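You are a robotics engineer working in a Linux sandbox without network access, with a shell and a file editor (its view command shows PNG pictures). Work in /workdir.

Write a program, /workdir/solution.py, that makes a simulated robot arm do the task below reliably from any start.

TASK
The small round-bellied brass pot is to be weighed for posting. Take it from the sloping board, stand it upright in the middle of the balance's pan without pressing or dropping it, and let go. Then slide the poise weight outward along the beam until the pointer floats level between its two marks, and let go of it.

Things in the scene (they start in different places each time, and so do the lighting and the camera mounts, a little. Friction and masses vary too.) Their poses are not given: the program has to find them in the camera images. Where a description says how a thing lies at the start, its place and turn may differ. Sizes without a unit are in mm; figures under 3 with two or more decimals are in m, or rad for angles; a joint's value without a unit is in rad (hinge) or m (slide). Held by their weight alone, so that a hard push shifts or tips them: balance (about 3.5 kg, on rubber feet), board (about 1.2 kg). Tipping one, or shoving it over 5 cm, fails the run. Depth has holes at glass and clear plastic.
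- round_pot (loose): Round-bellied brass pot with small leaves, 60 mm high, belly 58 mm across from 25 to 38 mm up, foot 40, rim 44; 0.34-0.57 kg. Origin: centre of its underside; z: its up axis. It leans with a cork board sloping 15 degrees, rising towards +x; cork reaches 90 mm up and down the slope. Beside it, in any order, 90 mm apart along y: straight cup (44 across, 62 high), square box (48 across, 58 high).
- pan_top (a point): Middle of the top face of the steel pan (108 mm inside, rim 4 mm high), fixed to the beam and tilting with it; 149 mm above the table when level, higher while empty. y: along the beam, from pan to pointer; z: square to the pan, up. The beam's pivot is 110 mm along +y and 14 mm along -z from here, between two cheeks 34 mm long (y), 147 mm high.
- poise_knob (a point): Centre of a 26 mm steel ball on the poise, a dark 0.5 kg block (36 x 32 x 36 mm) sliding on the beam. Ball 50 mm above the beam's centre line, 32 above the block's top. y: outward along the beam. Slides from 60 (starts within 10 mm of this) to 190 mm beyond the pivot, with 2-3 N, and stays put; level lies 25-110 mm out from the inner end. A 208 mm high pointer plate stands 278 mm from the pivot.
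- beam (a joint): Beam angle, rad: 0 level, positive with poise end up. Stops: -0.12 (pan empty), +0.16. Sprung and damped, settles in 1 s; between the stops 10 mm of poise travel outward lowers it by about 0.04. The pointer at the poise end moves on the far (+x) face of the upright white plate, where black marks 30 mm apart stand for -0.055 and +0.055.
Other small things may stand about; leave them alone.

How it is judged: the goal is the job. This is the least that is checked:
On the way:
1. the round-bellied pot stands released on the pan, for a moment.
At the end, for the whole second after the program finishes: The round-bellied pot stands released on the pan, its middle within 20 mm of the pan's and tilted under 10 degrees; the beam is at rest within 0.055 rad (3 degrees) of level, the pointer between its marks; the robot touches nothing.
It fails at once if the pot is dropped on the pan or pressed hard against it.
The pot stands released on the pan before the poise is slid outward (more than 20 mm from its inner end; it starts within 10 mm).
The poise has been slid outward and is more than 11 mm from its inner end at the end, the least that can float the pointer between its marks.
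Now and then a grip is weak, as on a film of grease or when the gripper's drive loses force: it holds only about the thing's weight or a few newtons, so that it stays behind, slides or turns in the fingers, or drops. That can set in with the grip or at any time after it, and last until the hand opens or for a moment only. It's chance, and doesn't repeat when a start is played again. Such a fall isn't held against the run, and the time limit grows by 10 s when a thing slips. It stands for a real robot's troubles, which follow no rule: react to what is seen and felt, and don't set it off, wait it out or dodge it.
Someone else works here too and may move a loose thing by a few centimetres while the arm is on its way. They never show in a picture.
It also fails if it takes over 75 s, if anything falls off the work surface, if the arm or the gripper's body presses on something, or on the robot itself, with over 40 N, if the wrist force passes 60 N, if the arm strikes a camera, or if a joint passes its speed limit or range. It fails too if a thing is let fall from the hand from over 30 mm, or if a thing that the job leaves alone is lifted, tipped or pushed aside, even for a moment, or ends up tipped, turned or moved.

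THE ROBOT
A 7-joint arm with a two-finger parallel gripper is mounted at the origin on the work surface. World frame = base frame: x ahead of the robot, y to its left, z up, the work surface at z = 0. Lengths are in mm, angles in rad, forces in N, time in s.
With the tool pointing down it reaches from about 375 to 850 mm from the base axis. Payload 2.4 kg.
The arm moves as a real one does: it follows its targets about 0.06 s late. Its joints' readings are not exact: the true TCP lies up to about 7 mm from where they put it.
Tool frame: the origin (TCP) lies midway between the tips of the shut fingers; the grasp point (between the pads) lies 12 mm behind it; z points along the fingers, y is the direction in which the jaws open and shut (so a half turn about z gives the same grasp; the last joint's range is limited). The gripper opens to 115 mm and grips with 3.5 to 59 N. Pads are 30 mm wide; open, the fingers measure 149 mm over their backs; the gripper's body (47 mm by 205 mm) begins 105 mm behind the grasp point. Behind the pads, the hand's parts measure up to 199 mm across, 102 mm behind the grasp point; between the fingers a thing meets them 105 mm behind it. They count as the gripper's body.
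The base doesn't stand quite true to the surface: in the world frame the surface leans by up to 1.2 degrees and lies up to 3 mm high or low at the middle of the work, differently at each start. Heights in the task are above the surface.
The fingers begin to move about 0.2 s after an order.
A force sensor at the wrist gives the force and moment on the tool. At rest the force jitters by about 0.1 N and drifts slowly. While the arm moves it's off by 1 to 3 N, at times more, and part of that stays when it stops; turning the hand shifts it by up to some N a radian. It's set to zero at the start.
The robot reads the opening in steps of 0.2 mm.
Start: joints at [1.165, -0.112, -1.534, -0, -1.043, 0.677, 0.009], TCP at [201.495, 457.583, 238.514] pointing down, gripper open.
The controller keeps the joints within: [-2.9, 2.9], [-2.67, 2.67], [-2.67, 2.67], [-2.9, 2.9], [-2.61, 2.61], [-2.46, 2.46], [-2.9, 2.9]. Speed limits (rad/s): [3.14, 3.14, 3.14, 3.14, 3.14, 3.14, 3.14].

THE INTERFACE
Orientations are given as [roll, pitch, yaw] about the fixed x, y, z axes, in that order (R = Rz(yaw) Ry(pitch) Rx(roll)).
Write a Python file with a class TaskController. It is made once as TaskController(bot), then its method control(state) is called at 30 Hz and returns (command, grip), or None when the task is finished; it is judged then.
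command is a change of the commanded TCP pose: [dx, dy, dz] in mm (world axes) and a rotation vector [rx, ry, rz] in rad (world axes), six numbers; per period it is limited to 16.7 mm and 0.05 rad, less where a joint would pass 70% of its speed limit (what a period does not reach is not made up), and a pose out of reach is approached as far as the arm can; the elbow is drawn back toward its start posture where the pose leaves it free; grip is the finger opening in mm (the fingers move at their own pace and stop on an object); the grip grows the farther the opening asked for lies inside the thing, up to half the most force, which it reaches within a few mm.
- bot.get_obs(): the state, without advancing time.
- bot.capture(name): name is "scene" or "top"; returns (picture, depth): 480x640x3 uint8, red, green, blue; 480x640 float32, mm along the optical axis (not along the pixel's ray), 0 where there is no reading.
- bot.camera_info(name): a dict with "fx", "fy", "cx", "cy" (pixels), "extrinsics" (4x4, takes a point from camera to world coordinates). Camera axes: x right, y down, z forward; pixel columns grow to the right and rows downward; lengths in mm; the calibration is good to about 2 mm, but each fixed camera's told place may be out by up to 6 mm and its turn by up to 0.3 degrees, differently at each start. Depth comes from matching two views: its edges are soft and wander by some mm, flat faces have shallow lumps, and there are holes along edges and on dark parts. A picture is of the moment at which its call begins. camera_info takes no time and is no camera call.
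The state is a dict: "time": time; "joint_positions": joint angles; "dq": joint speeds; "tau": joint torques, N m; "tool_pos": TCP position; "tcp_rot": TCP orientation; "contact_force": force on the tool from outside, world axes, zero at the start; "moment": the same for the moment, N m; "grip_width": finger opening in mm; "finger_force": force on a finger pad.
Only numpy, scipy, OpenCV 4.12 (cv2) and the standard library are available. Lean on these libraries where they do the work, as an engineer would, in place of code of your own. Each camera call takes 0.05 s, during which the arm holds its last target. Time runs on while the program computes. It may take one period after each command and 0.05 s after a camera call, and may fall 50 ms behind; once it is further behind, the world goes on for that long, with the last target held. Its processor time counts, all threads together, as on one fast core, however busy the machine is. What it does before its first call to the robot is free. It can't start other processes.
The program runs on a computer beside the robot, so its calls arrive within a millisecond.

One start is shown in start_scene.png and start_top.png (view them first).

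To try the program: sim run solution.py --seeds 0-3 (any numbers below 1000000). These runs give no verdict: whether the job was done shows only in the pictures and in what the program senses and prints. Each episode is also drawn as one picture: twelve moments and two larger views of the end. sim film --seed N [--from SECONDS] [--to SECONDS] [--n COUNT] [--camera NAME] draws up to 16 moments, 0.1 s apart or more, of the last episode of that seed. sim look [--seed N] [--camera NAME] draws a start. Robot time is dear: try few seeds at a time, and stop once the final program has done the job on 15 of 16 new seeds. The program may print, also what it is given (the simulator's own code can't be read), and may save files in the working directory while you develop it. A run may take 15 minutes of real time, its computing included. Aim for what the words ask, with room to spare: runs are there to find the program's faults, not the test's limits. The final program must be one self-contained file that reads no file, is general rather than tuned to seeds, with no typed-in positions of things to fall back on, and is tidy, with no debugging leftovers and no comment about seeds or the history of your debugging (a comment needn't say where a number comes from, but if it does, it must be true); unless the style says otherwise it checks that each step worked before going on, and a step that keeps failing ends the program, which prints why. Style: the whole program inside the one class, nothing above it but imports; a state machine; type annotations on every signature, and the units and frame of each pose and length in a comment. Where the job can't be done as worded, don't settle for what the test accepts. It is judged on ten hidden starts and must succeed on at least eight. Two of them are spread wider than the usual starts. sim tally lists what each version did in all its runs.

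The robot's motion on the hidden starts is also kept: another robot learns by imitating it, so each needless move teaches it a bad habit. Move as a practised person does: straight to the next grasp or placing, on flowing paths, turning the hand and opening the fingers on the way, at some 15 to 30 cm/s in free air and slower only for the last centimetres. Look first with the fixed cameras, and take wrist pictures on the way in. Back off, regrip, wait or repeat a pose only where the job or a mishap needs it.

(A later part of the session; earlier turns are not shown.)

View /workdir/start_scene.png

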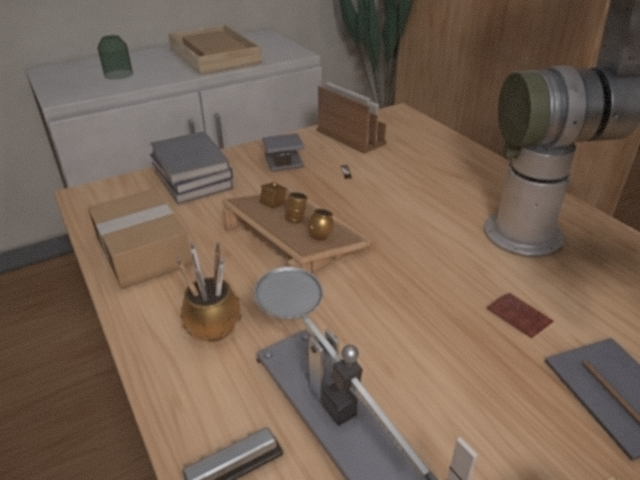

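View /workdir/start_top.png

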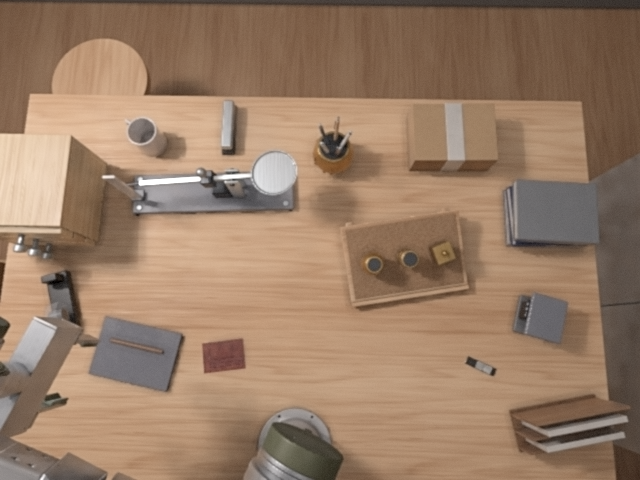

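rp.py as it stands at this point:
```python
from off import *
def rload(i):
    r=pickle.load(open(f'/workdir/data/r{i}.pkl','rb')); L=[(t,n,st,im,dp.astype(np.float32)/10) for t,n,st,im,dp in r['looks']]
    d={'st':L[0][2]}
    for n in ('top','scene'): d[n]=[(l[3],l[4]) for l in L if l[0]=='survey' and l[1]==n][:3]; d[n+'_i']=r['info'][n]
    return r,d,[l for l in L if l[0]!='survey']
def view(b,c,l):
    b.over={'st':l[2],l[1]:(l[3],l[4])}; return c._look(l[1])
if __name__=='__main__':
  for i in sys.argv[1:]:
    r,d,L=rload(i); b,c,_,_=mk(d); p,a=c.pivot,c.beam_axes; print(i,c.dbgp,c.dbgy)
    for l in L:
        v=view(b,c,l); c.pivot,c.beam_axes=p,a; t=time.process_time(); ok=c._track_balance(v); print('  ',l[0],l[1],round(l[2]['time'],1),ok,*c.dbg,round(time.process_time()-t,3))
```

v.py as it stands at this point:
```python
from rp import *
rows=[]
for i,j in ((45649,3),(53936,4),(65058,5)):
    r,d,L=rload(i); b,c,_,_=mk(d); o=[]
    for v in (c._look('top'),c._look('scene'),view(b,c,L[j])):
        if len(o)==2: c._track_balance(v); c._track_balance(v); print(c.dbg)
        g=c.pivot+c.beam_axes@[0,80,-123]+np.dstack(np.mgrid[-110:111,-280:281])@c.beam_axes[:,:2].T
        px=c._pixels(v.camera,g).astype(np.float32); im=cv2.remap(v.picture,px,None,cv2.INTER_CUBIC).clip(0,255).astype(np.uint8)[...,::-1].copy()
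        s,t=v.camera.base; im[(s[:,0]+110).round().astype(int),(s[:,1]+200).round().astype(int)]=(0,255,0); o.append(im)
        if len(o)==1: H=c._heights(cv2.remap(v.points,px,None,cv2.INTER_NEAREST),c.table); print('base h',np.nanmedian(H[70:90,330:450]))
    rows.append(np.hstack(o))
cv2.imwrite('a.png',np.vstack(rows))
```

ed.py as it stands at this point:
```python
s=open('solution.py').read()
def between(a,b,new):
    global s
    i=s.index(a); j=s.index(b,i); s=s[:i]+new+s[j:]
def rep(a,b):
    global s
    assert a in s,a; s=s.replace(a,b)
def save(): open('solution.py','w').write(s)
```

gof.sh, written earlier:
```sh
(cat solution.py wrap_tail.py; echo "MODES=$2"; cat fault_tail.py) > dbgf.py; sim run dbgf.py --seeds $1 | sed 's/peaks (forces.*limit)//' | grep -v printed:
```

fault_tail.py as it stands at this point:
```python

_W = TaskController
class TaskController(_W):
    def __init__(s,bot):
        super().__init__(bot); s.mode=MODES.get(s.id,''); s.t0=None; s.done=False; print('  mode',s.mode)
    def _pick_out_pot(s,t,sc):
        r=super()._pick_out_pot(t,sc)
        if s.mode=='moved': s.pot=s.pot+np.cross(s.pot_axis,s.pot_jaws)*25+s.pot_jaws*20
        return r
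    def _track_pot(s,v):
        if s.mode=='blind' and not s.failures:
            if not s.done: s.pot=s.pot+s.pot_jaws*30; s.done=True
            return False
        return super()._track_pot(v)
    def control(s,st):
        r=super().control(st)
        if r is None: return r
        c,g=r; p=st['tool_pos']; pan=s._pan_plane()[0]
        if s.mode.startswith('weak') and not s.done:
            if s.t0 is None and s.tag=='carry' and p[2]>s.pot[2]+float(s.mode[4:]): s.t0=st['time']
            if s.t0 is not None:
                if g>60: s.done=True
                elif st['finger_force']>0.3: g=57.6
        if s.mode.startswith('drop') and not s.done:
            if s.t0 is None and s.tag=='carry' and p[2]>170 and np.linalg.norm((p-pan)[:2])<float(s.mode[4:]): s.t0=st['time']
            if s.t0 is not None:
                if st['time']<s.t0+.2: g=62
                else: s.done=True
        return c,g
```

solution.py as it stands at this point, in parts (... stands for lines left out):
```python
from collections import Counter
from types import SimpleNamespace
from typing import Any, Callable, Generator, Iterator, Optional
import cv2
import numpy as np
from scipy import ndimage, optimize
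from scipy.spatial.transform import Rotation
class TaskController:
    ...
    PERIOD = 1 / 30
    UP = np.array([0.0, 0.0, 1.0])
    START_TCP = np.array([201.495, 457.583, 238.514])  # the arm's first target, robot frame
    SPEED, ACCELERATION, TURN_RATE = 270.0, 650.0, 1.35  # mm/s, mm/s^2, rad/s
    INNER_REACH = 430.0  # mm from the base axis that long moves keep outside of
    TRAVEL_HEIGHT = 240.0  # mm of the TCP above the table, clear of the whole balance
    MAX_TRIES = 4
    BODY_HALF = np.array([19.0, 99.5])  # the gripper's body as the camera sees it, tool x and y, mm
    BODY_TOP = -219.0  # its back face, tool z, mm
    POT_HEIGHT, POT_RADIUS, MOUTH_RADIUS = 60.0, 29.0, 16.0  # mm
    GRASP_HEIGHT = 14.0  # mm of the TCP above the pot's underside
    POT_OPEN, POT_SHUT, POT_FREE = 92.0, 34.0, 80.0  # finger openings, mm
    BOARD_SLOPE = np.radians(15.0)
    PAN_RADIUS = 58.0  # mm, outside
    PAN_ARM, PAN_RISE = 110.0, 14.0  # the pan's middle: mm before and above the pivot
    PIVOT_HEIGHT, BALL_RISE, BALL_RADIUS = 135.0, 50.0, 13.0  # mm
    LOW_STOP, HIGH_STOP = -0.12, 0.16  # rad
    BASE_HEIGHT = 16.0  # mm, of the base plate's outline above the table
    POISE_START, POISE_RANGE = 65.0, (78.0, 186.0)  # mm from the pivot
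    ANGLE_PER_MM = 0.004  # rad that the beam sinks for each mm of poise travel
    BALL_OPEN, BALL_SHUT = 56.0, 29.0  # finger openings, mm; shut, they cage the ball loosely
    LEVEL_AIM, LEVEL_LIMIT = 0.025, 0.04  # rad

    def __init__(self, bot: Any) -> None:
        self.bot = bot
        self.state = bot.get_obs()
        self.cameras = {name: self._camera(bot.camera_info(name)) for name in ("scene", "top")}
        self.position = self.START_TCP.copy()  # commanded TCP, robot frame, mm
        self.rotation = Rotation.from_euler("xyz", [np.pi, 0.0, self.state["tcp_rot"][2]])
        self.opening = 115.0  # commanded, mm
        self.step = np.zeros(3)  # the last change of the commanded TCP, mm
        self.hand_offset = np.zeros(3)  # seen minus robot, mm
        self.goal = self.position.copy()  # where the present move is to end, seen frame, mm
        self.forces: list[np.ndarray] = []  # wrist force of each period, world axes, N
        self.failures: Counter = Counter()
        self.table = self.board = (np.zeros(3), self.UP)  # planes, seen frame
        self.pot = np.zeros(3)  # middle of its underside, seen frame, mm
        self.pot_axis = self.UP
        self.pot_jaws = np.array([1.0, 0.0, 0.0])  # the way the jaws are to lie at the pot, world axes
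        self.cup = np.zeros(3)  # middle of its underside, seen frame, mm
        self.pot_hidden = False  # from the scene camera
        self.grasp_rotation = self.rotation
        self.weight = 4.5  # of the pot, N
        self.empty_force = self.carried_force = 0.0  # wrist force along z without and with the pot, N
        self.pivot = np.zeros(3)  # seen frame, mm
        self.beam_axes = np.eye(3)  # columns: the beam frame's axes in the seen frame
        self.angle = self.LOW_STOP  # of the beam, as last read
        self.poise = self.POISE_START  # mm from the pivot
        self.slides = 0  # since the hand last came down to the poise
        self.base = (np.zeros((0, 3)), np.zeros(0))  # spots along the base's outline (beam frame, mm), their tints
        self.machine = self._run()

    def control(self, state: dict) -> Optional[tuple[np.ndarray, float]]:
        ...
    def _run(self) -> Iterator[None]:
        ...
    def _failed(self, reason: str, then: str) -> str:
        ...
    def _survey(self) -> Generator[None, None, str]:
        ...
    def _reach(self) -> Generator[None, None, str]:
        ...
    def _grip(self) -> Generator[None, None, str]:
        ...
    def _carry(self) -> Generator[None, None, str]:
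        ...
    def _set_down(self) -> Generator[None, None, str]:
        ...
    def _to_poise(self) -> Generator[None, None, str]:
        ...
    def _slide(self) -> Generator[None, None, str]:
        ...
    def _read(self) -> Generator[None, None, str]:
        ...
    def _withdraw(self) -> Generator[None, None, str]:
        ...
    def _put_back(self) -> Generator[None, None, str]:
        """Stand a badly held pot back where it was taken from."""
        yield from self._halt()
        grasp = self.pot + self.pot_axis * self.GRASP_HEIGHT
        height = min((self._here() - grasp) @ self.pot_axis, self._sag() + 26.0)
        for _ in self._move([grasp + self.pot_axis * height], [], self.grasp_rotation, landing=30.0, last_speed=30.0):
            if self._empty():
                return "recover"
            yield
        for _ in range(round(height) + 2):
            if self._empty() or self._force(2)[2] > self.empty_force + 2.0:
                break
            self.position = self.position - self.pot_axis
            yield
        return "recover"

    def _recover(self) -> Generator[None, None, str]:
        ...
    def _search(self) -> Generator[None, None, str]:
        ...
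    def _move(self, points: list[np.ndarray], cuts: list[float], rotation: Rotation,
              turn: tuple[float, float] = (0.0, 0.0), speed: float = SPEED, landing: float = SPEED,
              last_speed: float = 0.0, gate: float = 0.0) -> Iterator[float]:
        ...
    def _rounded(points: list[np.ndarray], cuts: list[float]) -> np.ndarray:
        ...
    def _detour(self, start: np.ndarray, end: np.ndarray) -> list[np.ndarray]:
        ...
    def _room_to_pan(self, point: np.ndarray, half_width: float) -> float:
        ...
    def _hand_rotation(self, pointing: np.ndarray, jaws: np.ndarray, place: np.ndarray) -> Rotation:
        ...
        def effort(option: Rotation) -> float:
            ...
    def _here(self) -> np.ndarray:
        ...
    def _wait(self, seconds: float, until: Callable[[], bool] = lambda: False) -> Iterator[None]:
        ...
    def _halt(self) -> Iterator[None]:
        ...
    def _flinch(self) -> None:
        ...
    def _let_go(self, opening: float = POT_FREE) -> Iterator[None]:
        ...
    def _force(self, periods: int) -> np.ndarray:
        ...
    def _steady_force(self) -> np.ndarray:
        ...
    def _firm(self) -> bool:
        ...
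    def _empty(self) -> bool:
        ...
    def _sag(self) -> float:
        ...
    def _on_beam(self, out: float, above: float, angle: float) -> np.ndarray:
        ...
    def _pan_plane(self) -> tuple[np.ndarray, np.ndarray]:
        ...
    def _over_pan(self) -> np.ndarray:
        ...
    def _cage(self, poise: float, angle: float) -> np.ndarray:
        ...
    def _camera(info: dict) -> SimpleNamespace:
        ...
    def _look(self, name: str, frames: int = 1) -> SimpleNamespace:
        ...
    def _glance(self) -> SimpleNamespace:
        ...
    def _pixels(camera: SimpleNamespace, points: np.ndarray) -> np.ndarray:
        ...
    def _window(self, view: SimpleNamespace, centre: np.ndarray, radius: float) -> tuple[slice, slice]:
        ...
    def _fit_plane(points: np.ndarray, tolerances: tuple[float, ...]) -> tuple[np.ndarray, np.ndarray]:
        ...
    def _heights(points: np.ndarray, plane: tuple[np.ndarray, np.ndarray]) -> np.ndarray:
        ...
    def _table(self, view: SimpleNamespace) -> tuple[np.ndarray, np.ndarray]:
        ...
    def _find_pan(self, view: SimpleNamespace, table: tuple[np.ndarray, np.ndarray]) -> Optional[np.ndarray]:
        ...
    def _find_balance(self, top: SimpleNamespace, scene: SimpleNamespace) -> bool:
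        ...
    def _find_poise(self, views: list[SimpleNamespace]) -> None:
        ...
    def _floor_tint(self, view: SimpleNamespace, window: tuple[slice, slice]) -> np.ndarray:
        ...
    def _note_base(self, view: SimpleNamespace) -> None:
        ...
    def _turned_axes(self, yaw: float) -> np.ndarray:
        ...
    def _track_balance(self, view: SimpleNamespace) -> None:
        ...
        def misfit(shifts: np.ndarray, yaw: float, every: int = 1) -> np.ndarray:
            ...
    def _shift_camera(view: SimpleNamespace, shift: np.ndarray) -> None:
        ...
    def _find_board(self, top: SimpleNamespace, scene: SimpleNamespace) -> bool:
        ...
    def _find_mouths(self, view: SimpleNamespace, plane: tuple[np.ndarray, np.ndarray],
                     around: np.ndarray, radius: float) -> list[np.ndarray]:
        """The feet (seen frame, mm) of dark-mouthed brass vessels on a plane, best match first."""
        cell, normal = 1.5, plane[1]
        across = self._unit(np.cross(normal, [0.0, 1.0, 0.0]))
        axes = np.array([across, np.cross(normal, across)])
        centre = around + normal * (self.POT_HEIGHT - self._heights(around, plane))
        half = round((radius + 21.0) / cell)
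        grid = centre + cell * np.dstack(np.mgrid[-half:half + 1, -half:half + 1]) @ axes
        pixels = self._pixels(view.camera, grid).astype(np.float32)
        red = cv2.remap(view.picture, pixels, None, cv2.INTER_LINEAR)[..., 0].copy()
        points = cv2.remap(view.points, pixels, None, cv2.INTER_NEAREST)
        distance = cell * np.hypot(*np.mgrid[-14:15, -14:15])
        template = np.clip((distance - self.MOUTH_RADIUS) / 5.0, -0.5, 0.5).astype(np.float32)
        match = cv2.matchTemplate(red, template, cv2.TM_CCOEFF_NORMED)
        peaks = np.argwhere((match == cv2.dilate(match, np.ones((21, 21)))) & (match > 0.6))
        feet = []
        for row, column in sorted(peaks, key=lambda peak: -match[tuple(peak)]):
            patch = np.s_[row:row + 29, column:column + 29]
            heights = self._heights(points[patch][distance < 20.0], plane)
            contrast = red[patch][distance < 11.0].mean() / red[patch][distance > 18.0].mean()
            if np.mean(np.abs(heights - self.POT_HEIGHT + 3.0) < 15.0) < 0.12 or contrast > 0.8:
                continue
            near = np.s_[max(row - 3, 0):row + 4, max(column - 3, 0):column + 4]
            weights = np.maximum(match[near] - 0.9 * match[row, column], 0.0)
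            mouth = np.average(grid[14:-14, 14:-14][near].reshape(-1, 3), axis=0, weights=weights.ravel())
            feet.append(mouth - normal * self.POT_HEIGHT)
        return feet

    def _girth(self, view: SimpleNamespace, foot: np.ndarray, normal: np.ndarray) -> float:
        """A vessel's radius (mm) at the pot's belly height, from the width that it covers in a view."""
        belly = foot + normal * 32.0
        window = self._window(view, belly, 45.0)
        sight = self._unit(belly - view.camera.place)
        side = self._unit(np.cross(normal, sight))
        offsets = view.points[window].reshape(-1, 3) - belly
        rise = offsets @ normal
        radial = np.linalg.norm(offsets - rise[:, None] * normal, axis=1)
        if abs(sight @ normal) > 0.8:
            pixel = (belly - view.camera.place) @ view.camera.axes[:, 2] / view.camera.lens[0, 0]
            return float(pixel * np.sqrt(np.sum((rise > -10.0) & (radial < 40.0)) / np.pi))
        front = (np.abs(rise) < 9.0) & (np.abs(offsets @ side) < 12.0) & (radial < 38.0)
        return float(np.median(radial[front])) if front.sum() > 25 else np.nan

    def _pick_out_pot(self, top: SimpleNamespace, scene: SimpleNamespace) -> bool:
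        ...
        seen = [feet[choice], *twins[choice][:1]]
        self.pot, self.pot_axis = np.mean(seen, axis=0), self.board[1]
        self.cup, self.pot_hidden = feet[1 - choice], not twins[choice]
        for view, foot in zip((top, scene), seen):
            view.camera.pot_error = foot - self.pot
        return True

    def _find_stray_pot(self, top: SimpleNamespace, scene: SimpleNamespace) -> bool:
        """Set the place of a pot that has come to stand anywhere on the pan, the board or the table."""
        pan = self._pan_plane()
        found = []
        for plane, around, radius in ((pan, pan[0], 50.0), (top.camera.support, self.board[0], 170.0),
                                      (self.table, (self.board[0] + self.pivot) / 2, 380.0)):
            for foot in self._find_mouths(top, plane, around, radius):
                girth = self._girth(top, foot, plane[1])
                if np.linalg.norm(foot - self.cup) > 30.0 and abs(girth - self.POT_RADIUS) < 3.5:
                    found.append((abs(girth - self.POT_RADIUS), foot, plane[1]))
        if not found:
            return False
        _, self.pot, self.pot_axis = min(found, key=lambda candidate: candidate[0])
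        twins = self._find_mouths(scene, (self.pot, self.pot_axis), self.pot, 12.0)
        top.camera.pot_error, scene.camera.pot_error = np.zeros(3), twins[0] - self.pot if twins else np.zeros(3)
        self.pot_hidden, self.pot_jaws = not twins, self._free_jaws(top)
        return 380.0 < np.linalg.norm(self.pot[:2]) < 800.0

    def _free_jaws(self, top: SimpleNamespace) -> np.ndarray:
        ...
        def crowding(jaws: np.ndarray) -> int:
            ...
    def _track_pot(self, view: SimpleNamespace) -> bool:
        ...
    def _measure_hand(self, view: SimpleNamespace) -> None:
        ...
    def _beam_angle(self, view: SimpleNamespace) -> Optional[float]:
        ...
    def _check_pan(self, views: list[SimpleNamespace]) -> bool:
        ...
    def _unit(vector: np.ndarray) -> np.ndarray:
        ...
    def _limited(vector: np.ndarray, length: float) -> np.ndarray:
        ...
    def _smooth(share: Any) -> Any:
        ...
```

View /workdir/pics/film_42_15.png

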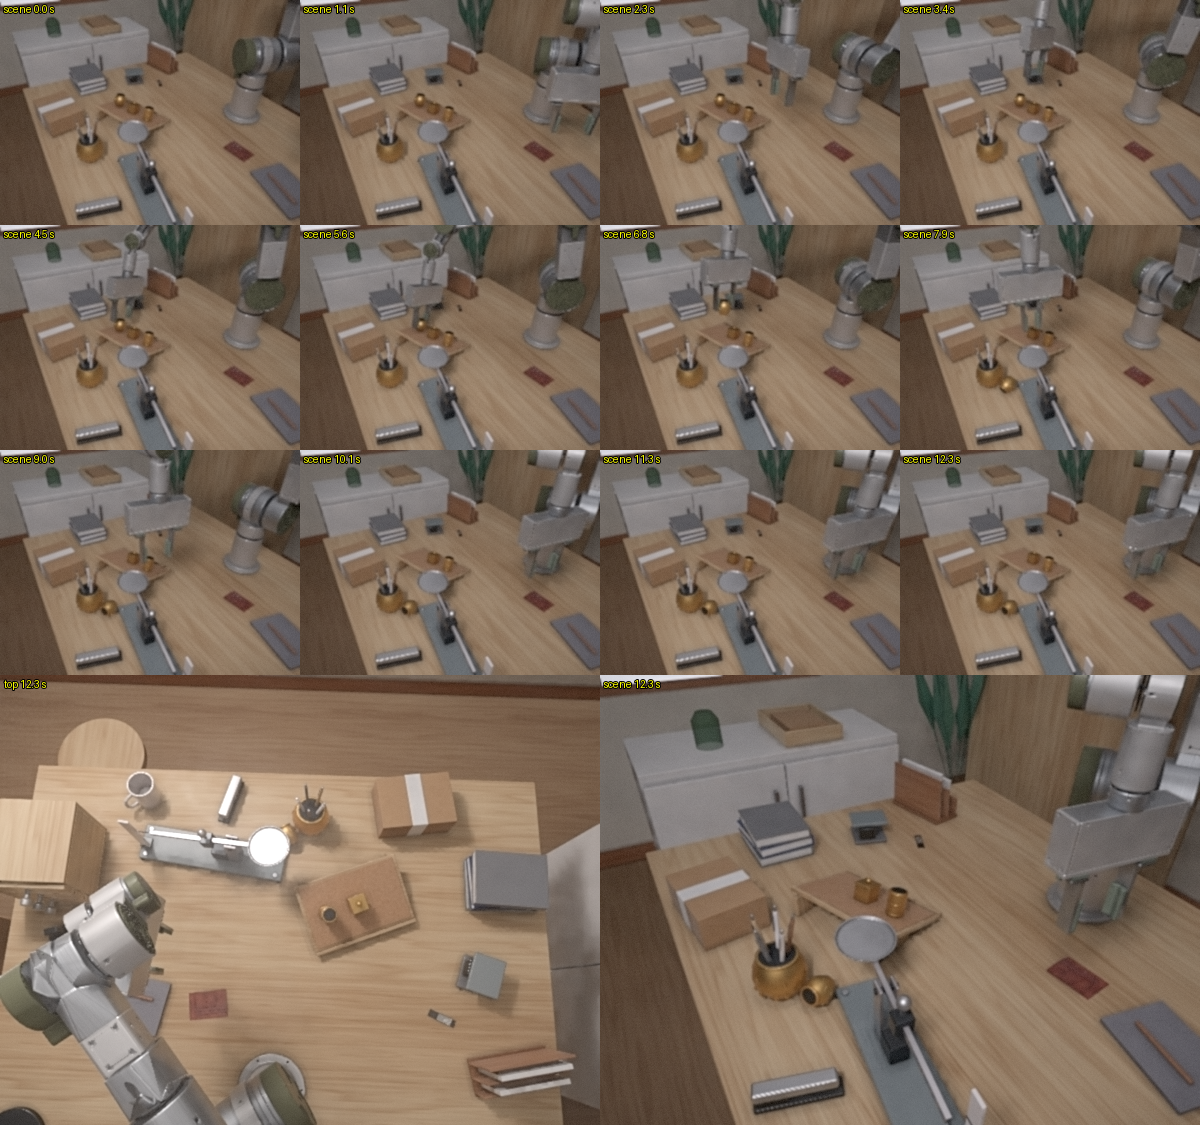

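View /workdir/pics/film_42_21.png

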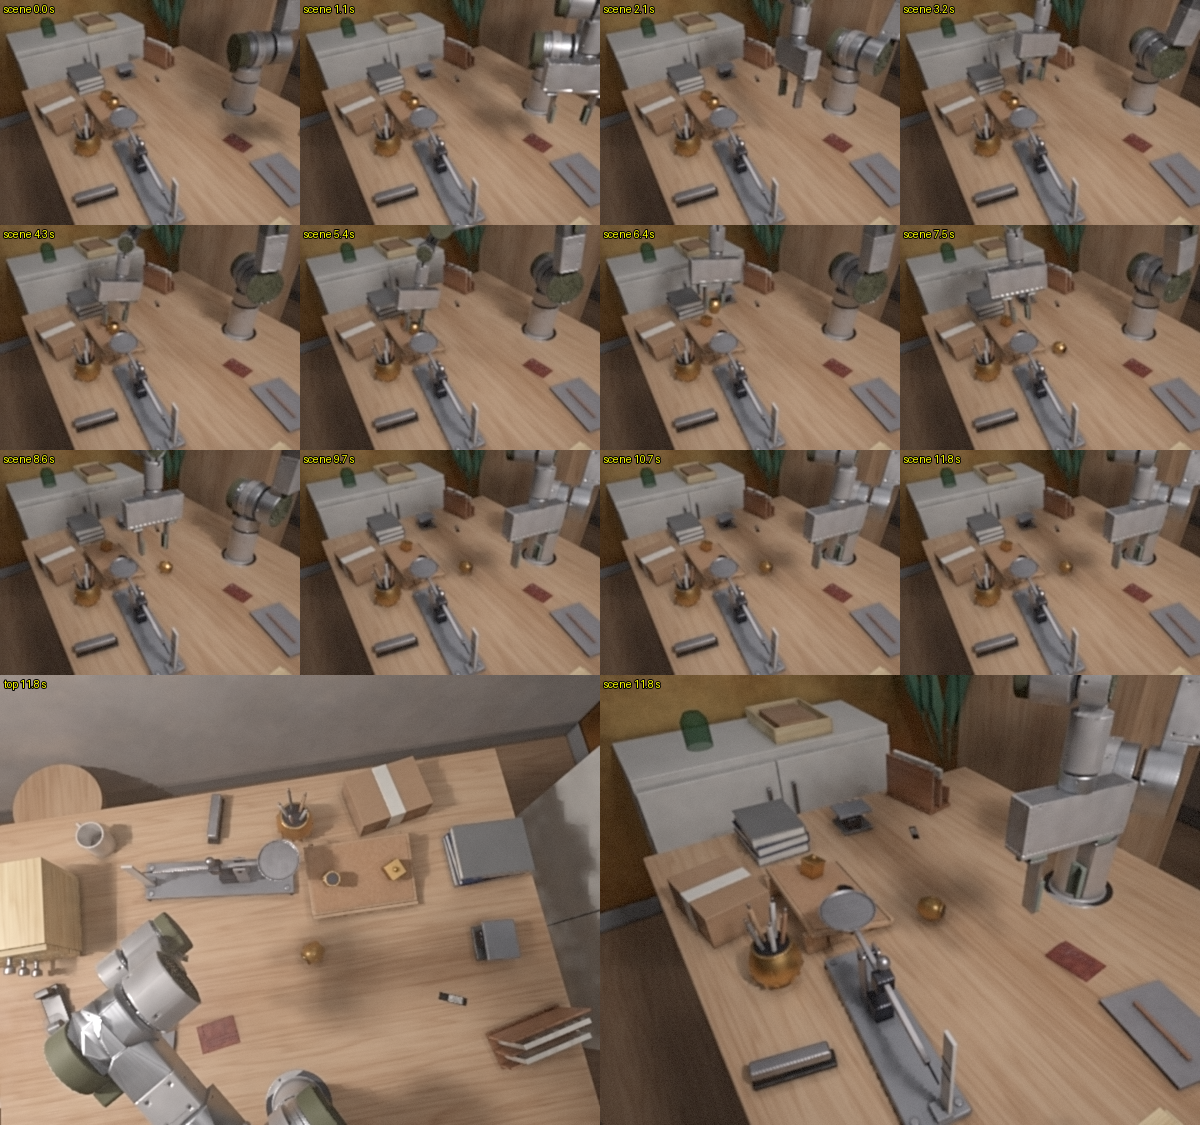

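```bash
cd /workdir; cat > v.py <<'E'
from rp import *
import glob
R={}
for f in sorted(glob.glob('data/r*.pkl')):
    i=f[6:-4]; r,d,L=rload(i); b,c,st,_=mk(d); top,sc=c._look('top',2),c._look('scene',2); n=c.board[1]
    g=[c._girth(v,p,n) for v in (top,sc) for p in (c.pot+v.camera.pot_error,(c._find_mouths(v,v.camera.support,c.cup,12.) or [c.cup])[0])]
    print(i,st,np.round([g[0]-g[1],g[2]-g[3]],1),np.round(g[:2],1),c.pot_hidden,len(c._find_mouths(top,top.camera.support,c.board[0],170.)),end=' | ')
    p=c.pot; ok=c._find_stray_pot(top,sc); print(ok,c.pot-p)
    for name,v in (('top',top),('scene',sc)):
      for p in (p,c.cup):
        ax=np.array([c.pot_jaws,np.cross(n,c.pot_jaws)]); G=p+n*60+1.5*np.dstack(np.mgrid[-22:23,-22:23])@ax
        im=cv2.remap(v.picture,c._pixels(v.camera,G).astype(np.float32),None,cv2.INTER_LINEAR); D=1.5*np.hypot(*np.mgrid[-14:15,-14:15]); T=np.clip((D-16)/5,-.5,.5).astype(np.float32)
        for k in (0,.3,.5):
            F=im[...,0]-k*im[...,2]; m=cv2.matchTemplate(F,T,cv2.TM_CCOEFF_NORMED); a,b_=np.unravel_index(m.argmax(),m.shape); P=F[a:a+29,b_:b_+29]
            R.setdefault((name,k),[]).append((m.max(),P[D<11].mean()/P[D>18].mean()))
for k,v in R.items(): v=np.array(v); print(k,np.sort(v[:,0])[:4].round(2).tolist(),np.sort(v[:,1])[-4:].round(2).tolist())
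E
python3 v.py 2>&1 | sed 's/\(\.[0-9][0-9]\)[0-9]*/\1/g'
```

```text
1806 reach [4.3 1.5] [30.6 26.3] False 3 | True [-0.5  0.5  0.1]
2022 reach [4.3 nan] [29.1 24.8] False 2 | True [-0.8 -0.2  0.2]
2750 reach [ 5.  -1.7] [30.4 25.4] False 2 | True [-2.7 -4.4  0. ]
31851 reach [5.3 5.2] [28.8 23.6] False 2 | True [-0.  -0.9  0.9]
43881 reach [6.7 4.1] [31.2 24.5] False 2 | True [-0.8 -3.2 -0.1]
45649 reach [0.5 5.4] [28.5 28.1] False 2 | True [-3.2 -4.  -0.1]
46048 reach [3.8 4.3] [29.1 25.2] False 2 | True [-0.4 -0.8  0. ]
49674 reach [3.9 5.6] [29.4 25.5] False 2 | True [-0.9  1.6  0.5]
49852 reach [4.1 0.5] [29.3 25.2] False 2 | True [-1.1 -2.5  0.1]
53936 reach [5.  3.3] [30.5 25.6] False 2 | True [ 0.4 -2.2  0.8]
57540 reach [5.8 4.5] [30.6 24.8] False 2 | True [-0.5  0.2 -0.3]
62019 reach [4.1 6.6] [29.  24.9] False 2 | True [ 0.4 -0.7  1.1]
63558 reach [4.4 2.2] [28.3 24. ] False 2 | True [-2.3 -2.   1. ]
63937 reach [ 5.4 10.7] [30.  24.6] False 2 | True [-0.5 -4.   1.1]
65058 reach [4.3 3.2] [28.8 24.5] False 2 | True [-2.  -0.1  1.1]
65917 reach [ 3.6 -1.3] [30.  26.3] False 2 | True [-1.5 -1.9 -1. ]
66269 reach [5.8 0. ] [30.  24.3] False 2 | True [-1.8 -2.8  1.3]
68731 reach [3.  0.1] [28.9 25.9] False 2 | True [-2.7 -1.9 -0.7]
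75077 reach [5.2 8.8] [28.6 23.4] False 2 | True [-1.5 -0.1  1.1]
79393 reach [4.5 nan] [29.5 25. ] False 2 | True [-3.  -1.3  0.2]
88107 reach [2.6 1.4] [28.6 25.9] False 2 | True [-2.4 -4.3 -1.1]
96638 reach [4.9 6.7] [30.1 25.2] False 2 | True [204.  311.7 -49.9]
('top', 0) [0.73, 0.73, 0.75, 0.77] [0.68, 0.68, 0.72, 0.74]
('top', 0.3) [0.81, 0.82, 0.83, 0.85] [0.60, 0.61, 0.62, 0.68]
('top', 0.5) [0.87, 0.87, 0.87, 0.87] [0.52, 0.55, 0.55, 0.61]
('scene', 0) [0.73, 0.73, 0.73, 0.73] [0.56, 0.56, 0.68, 0.68]
('scene', 0.3) [0.75, 0.75, 0.75, 0.75] [0.57, 0.57, 0.68, 0.68]
('scene', 0.5) [0.68, 0.68, 0.76, 0.76] [0.61, 0.61, 0.69, 0.69]
```

```bash
cd /workdir; cat > v.py <<'E'
from rp import *
import glob
def flank(c,v,foot,n):
    belly=foot+n*32; sight=c._unit(belly-v.camera.place); side=c._unit(np.cross(n,sight)); fw=np.cross(side,n)
    a=np.radians([-30,-15,0,15,30,150,165,180,195,210]) if abs(sight@n)>.8 else np.radians([-10,0,10,170,180,190])
    P=np.array([belly+r*(np.cos(t)*side+np.sin(t)*fw) for r in (24.5,26.) for t in a])
    col=cv2.remap(v.picture,c._pixels(v.camera,P[None]).astype(np.float32),None,cv2.INTER_LINEAR)[0].mean(0)
    return col[2]/col[0], col[2]/col[1], np.sqrt(1-(sight@n)**2)
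for f in sorted(glob.glob('data/r*.pkl')):
    i=f[6:-4]; r,d,L=rload(i); b,c,st,_=mk(d); top,sc=c._look('top',2),c._look('scene',2); n=c.board[1]
    feet=[c.pot+top.camera.pot_error,c.cup]; A=np.array([flank(c,top,p,n) for p in feet]); g=np.array([c._girth(top,p,n) for p in feet])
    print(i,'B/R %.2f %.2f  B/G %.2f %.2f d %.2f'%(*A[:,0],*A[:,1],A[1,1]-A[0,1]),' sin %.2f %.2f'%tuple(A[:,2]),'girth %.1f %.1f'%tuple(g))
E
python3 v.py
```

```text
1806 B/R 0.47 0.57  B/G 0.65 0.73 d 0.08  sin 0.17 0.23 girth 30.6 26.3
2022 B/R 0.46 0.57  B/G 0.65 0.74 d 0.10  sin 0.18 0.11 girth 29.1 24.8
2750 B/R 0.49 0.58  B/G 0.66 0.73 d 0.07  sin 0.28 0.17 girth 30.4 25.4
31851 B/R 0.48 0.58  B/G 0.65 0.74 d 0.09  sin 0.08 0.01 girth 28.8 23.6
43881 B/R 0.47 0.56  B/G 0.64 0.73 d 0.08  sin 0.07 0.14 girth 31.2 24.5
45649 B/R 0.51 0.58  B/G 0.68 0.75 d 0.07  sin 0.28 0.34 girth 28.5 28.1
46048 B/R 0.47 0.58  B/G 0.65 0.75 d 0.10  sin 0.14 0.27 girth 29.1 25.2
49674 B/R 0.48 0.57  B/G 0.68 0.75 d 0.07  sin 0.32 0.26 girth 29.4 25.5
49852 B/R 0.51 0.59  B/G 0.68 0.76 d 0.08  sin 0.28 0.16 girth 29.3 25.2
53936 B/R 0.47 0.56  B/G 0.66 0.74 d 0.08  sin 0.23 0.10 girth 30.5 25.6
57540 B/R 0.46 0.58  B/G 0.63 0.73 d 0.10  sin 0.27 0.16 girth 30.6 24.8
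62019 B/R 0.49 0.58  B/G 0.66 0.74 d 0.09  sin 0.14 0.23 girth 29.0 24.9
63558 B/R 0.47 0.57  B/G 0.65 0.73 d 0.09  sin 0.18 0.11 girth 28.3 24.0
63937 B/R 0.51 0.59  B/G 0.70 0.77 d 0.07  sin 0.21 0.08 girth 30.0 24.6
65058 B/R 0.50 0.60  B/G 0.67 0.76 d 0.09  sin 0.09 0.16 girth 28.8 24.5
65917 B/R 0.48 0.58  B/G 0.65 0.73 d 0.08  sin 0.16 0.22 girth 30.0 26.3
66269 B/R 0.49 0.56  B/G 0.66 0.73 d 0.07  sin 0.28 0.22 girth 30.0 24.3
68731 B/R 0.47 0.57  B/G 0.66 0.74 d 0.08  sin 0.13 0.24 girth 28.9 25.9
75077 B/R 0.47 0.57  B/G 0.65 0.74 d 0.09  sin 0.09 0.21 girth 28.6 23.4
79393 B/R 0.48 0.57  B/G 0.67 0.75 d 0.08  sin 0.20 0.27 girth 29.5 25.0
88107 B/R 0.47 0.58  B/G 0.64 0.73 d 0.10  sin 0.25 0.31 girth 28.6 25.9
96638 B/R 0.50 0.59  B/G 0.67 0.75 d 0.08  sin 0.21 0.25 girth 30.1 25.2
```

```bash
cd /workdir; python3 - <<'E'
from ed import *
between("    def _girth(","    def _find_stray_pot",'''    def _belly(self, top: SimpleNamespace, foot: np.ndarray, normal: np.ndarray) -> tuple[float, float]:
        """From above: a vessel's radius (mm), and the blue-to-green ratio where the pot would bulge.

        The ratio is lower on a brass belly than on the cork beside a straight cup.
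        """
        belly = foot + normal * 32.0
        offsets = top.points[self._window(top, belly, 45.0)].reshape(-1, 3) - belly
        rise = offsets @ normal
        covered = (rise > -10.0) & (np.linalg.norm(offsets - np.outer(rise, normal), axis=1) < 40.0)
        pixel = (belly - top.camera.place) @ top.camera.axes[:, 2] / top.camera.lens[0, 0]
        side = self._unit(np.cross(normal, belly - top.camera.place))
        arc = Rotation.from_rotvec(np.outer(np.linspace(-0.5, 0.5, 9), normal)).apply(side * (self.POT_RADIUS - 4.0))
        flanks = self._pixels(top.camera, belly + np.array([arc, -arc])).astype(np.float32)
        _, green, blue = cv2.remap(top.picture, flanks, None, cv2.INTER_LINEAR).mean(axis=(0, 1))
        return float(pixel * np.sqrt(covered.sum() / np.pi)), float(blue / (green + 1e-6))

    def _pick_out_pot(self, top: SimpleNamespace, scene: SimpleNamespace) -> bool:
        """Tell the pot from the cup by its belly, and set its place."""
        normal = self.board[1]
        feet = self._find_mouths(top, top.camera.support, self.board[0], 170.0)[:2]
        if len(feet) < 2:
            return False
        radii, tints = np.transpose([self._belly(top, foot, normal) for foot in feet])
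        choice = int(np.argmax(radii - 80.0 * tints))
        seen = [feet[choice], *self._find_mouths(scene, self.board, feet[choice], 12.0)[:1]]
        self.pot, self.pot_axis, self.pot_tint = np.mean(seen, axis=0), normal, tints[choice]
        self.cup, self.pot_hidden = feet[1 - choice], len(seen) < 2
        for view, foot in zip((top, scene), seen):
            view.camera.pot_error = foot - self.pot
        return True

''')
rep('''                girth = self._girth(top, foot, plane[1])
                if np.linalg.norm(foot - self.cup) > 30.0 and abs(girth - self.POT_RADIUS) < 3.5:
                    found.append((abs(girth - self.POT_RADIUS), foot, plane[1]))
''','''                girth, tint = self._belly(top, foot, plane[1])
                unlike = abs(girth - self.POT_RADIUS) + 80.0 * abs(tint - self.pot_tint)
                if unlike < 7.5 and np.linalg.norm(foot - self.cup) > 30.0:
                    found.append((unlike, foot, plane[1]))
''')
rep('''        self.cup = np.zeros(3)''','''        self.pot_tint = 0.0  # blue-to-green ratio of its belly
        self.cup = np.zeros(3)''')
rep('''        red = cv2.remap(view.picture, pixels, None, cv2.INTER_LINEAR)[..., 0].copy()
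''','''        glow = cv2.remap(view.picture, pixels, None, cv2.INTER_LINEAR) @ np.float32([1.0, 0.0, -0.35])
''')
rep("matchTemplate(red","matchTemplate(glow")
rep("red[patch][distance < 11.0].mean() / red[patch][distance > 18.0].mean()","glow[patch][distance < 11.0].mean() / (glow[patch][distance > 18.0].mean() + 1e-6)")
rep("LEVEL_AIM, LEVEL_LIMIT = 0.025, 0.04","LEVEL_AIM, LEVEL_LIMIT = 0.021, 0.035")
rep("landing=30.0, last_speed=30.0","landing=45.0, last_speed=30.0")
save()
f=open('fault_tail.py').read()
f=f.replace("        return super()._track_pot(v)","        if s.mode=='stay2' and s.tag=='recover': return False\n        return super()._track_pot(v)\n    def _over_pan(s):\n        return super()._over_pan()\n    def _on_beam(s,o,a,t):\n        p=super()._on_beam(o,a,t)\n        return p+s.beam_axes[:,0]*23 if s.mode=='offpan' and not s.failures and s.tag in('carry','set_down') and o==-110 else p\n    def _cage(s,p,a):\n        return super()._cage(p,a)+(s.beam_axes[:,0]*32 if s.mode=='miss' and not s.failures else 0)")
f=f.replace("        if s.mode.startswith('drop')","""        if s.mode.startswith('stay') and not s.done and s.tag=='carry':
            if s.t0 is None: s.t0=p[2]
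            if p[2]<s.t0+24: g=59.5; s.hold=1
            else: s.done=True
        if s.mode.startswith('drop')""")
f=f.replace("        r=super().control(st)\n","        if s.mode.startswith('stay') and not s.done and s.tag in('carry','grip') and st['grip_width']<61: st=dict(st,finger_force=29.,grip_width=57.)\n        if s.mode.startswith('stay') and not s.done and s.tag=='grip': s.cap=59.5\n        r=super().control(st)\n")
f=f.replace("c,g=r;","c,g=r; g=max(g,59.5) if s.mode.startswith('stay') and not s.done else g;")
open('fault_tail.py','w').write(f)
E
cat > v.py <<'E'
from rp import *
import glob
for f in sorted(glob.glob('data/r*.pkl')):
    i=f[6:-4]; r,d,L=rload(i); b,c,st,_=mk(d); top,sc=c._look('top',2),c._look('scene',2); p=c.pot
    print(i,st,c.pot_hidden,round(c.pot_tint,2),c._find_stray_pot(top,sc),np.linalg.norm(c.pot-p).round(),end='; ')
E
python3 v.py; echo; bash gof.sh 12,17,19,11 "{49674:'stay',79393:'stay2',65917:'offpan',43881:'miss'}"
```

```text
1806 reach False 0.64 True 1.0; 2022 reach False 0.64 True 1.0; 2750 reach False 0.66 True 5.0; 31851 reach False 0.64 True 1.0; 43881 reach False 0.64 True 3.0; 45649 reach False 0.67 True 5.0; 46048 reach False 0.64 True 1.0; 49674 reach False 0.67 True 2.0; 49852 reach False 0.68 True 2.0; 53936 reach False 0.65 True 2.0; 57540 reach False 0.62 True 1.0; 62019 reach False 0.66 True 1.0; 63558 reach False 0.64 True 3.0; 63937 reach False 0.7 True 4.0; 65058 reach False 0.67 True 2.0; 65917 reach False 0.65 True 2.0; 66269 reach False 0.66 True 3.0; 68731 reach False 0.65 True 3.0; 75077 reach False 0.65 True 2.0; 79393 reach False 0.66 True 3.0; 88107 reach False 0.63 True 5.0; 96638 reach False 0.67 True 3.0; 
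seed 12: ran (23.35 s)
  : {'wrist_N': 6.52, 'joint_speed': 0.34}
      mode stay
      track 3.5 True [-0.2  0.1 -0. ] hand [0. 0. 0.]
      track 4.1 True [ 0.1 -0.1  0. ] hand [ 6.8  4.7 -3.2]
      track 5.2 True [ 3.5 -0.4  0.8] hand [ 6.1  4.8 -3. ]
    6.1 s: the grip is weak
      pan recover False s=70 ang [-0.125, -0.125] hand [ 6.2  5.4 -1.2]
      track 7.5 True [-16.6  -6.1  -4.7] hand [ 6.2  5.4 -1.2]
      track 8.8 True [7.  8.4 6.6] hand [ 6.2  5.3 -1.6]
    8.8 s: the pot has been moved
      pan recover False s=70 ang [-0.132, -0.121] hand [ 6.8  5.2 -2.7]
      track 9.5 True [-5.2 -0.2 -1.3] hand [ 6.8  5.2 -2.7]
      track 10.7 True [4.6 0.3 1.1] hand [ 6.3  3.7 -3.1]
      pan to_poise True s=70 ang [0.15] [ 0.7 -3.4 -0.5] hand [ 2.9  3.7 -5.6]
      slide from 70 W 3.46
      pan read True s=112 ang [0.011, -0.001] [-0.2 -4.8 -0. ] [-2.4 -6.6 -0. ] hand [ 2.9  3.7 -5.6]
      pan withdraw True s=112 ang [0.001, 0.001] [ 0.1 -4.5 -0. ] [-2.5 -7.  -0. ] hand [ 2.9  4.8 -5.8]
    Done: the beam lies at +0.001 rad
      id 49674  survey@0.0 reach@0.0 grip@5.2 carry@5.7 put_back@6.1 recover@6.5 reach@7.5 grip@8.8 recover@8.8 reach@9.5 grip@10.6 carry@11.2 set_down@14.2 to_poise@16.1 slide@18.5 read@19.9 withdraw@21.2
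seed 17: ran (30.42 s)
  : {'wrist_N': 7.45, 'joint_speed': 0.32}
      mode stay2
      track 3.4 True [ 0.3 -0.5  0.1] hand [ 7.3  1.2 -3.1]
      track 4.0 True [-0.2  0.3 -0.1] hand [ 9.4 -0.8 -3.2]
      track 5.1 True [-0.7 -0.5 -0.1] hand [10.1 -1.1 -3. ]
    6.0 s: the grip is weak
      pan recover False s=66 ang [-0.121, -0.123] hand [10.3 -2.8 -2.6]
      pan search False s=66 ang [-0.122, -0.126] hand [ 7.6  0.8 -3. ]
      track 13.5 True [-0.1  0.  -0. ] hand [ 8.2  1.  -3.1]
      track 14.1 True [-0.1  0.1 -0. ] hand [ 9.4 -0.5 -2.8]
      track 15.1 True [-0.  -0.1 -0. ] hand [ 8.7 -0.2 -3.1]
      pan to_poise True s=66 ang [0.151] [3.  7.5 1.1] hand [ 6.7  2.9 -2.8]
      slide from 66 W 4.68
      pan read True s=140 ang [-0.04, -0.023] [ 1.6  5.6 -0.2] [-3.  -0.2  0. ] hand [ 6.7  2.9 -2.8]
      slide from 140 W 4.68
      pan read True s=132 ang [-0.003, 0.003] [1.1 5.3 0. ] [-2.7  0.5  0. ] hand [ 6.7  2.9 -2.8]
      pan withdraw True s=132 ang [0.001, 0.003] [1.  5.2 0. ] [-2.5  0.7  0. ] hand [ 7.6  5.3 -2.8]
    Done: the beam lies at +0.002 rad
      id 79393  survey@0.0 reach@0.0 grip@5.1 carry@5.6 put_back@6.0 recover@6.5 search@7.5 reach@10.8 grip@15.1 carry@15.7 set_down@18.6 to_poise@20.7 slide@23.0 read@24.9 slide@26.1 read@27.0 withdraw@28.3
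seed 19: ran (15.7 s)
  : {'wrist_N': 8.04, 'joint_speed': 0.3}
      mode offpan
      track 3.2 True [-0.1 -0.1 -0. ] hand [ 9.5 10.2  0. ]
      track 3.8 True [-0.1 -0.  -0. ] hand [10.   8.   0.4]
      track 4.9 True [-0.1 -0.1 -0. ] hand [9.4 7.6 1.4]
      pan to_poise False s=61 ang [0.153] [22.9  6.6  1. ] hand [4.9 9.6 1.1]
      pan to_poise False s=61 ang [0.153, 0.166] [22.3  5.9  1. ] [18.6  1.5  0.2] hand [4.9 9.6 1.1]
    11.9 s: the pot is not seen in the middle of the pan
      pan recover False s=61 ang [0.156, 0.154] [22.6  6.1  1. ] [18.6  0.9  0.1] hand [ 5.3 10.3  0.8]
      pan search False s=61 ang [0.167, 0.156] [21.9  4.6  0.7] [18.9  1.3  0.2] hand [ 5.3 10.3  0.8]
    13.7 s: the pot is not seen standing anywhere in reach
      pan search False s=61 ang [0.163, 0.159] [21.8  4.8  0.8] [18.9  1.2  0.2] hand [ 5.3 10.3  0.8]
    13.9 s: the pot is not seen standing anywhere in reach
      pan search False s=61 ang [0.176, 0.155] [21.3  4.3  0.7] [18.9  1.6  0.3] hand [ 5.3 10.3  0.8]
    14.1 s: the pot is not seen standing anywhere in reach
      pan search False s=61 ang [0.161, 0.159] [21.9  4.9  0.8] [18.8  1.1  0.2] hand [ 5.3 10.3  0.8]
    Giving up at 14.2 s: the pot is not seen standing anywhere in reach
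      id 65917  survey@0.0 reach@0.0 grip@4.8 carry@5.4 set_down@8.3 to_poise@10.5 recover@11.9 search@12.4 search@13.7 search@13.9 search@14.1
seed 11: ran (29.5 s)
  : {'wrist_N': 8.23, 'joint_speed': 0.32}
      mode miss
      track 2.9 True [ 0.1 -0.1  0. ] hand [8.4 5.9 1.3]
      track 3.5 True [0.2 0.  0. ] hand [7.3 4.7 0.2]
      track 4.6 True [ 0.  -0.2  0. ] hand [ 7.   3.4 -0.2]
      pan to_poise True s=65 ang [0.176] [2.5 6.  1.1] hand [ 4.2  4.1 -0.4]
      slide from 65 W 5.12
      pan read True s=150 ang [0.162, 0.155] [1.9 9.2 1.5] [-0.8 -0.7 -0.1] hand [ 4.2  4.1 -0.4]
      slide from 150 W 5.12
      pan read True s=186 ang [0.159, 0.159] [2.  8.9 1.4] [-1.  -0.7 -0.1] hand [ 4.2  4.1 -0.4]
      slide from 186 W 5.12
      pan read True s=186 ang [0.165, 0.162] [1.6 8.4 1.4] [-0.9 -0.4 -0.1] hand [ 4.2  4.1 -0.4]
      slide from 186 W 5.12
      pan read True s=186 ang [0.162, 0.157] [2.1 9.  1.4] [-1.  -0.7 -0.1] hand [ 4.2  4.1 -0.4]
    21.6 s: the beam does not come level
      pan recover True s=186 ang [0.163, 0.151] [1.8 8.9 1.4] [-1.2 -0.7 -0.1] hand [ 4.   4.8 -0.9]
      pan to_poise True s=66 ang [0.167] [0.4 7.1 1.2] hand [ 4.5  5.9 -0.4]
      slide from 66 W 5.12
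      pan read True s=150 ang [0.015, 0.021] [-0.4  6.5  0.1] [-2.1 -0.5 -0. ] hand [ 4.5  5.9 -0.4]
      pan withdraw True s=150 ang [0.017, 0.019] [-0.1  6.3  0.1] [-1.7 -0.4 -0. ] hand [ 4.8  6.  -0.6]
    Done: the beam lies at +0.018 rad
      id 43881  survey@0.0 reach@0.0 grip@4.5 carry@5.1 set_down@7.4 to_poise@9.7 slide@12.0 read@14.1 slide@15.3 read@16.9 slide@18.2 read@18.7 slide@19.9 read@20.4 recover@21.6 to_poise@22.4 slide@24.1 read@26.1 withdraw@27.4
seed 11 drawn, picture: /workdir/pics/film_46_11.png
seed 12 drawn, picture: /workdir/pics/film_46_12.png
seed 17 drawn, picture: /workdir/pics/film_46_17.png
seed 19 drawn, picture: /workdir/pics/film_46_19.png
4 run
```

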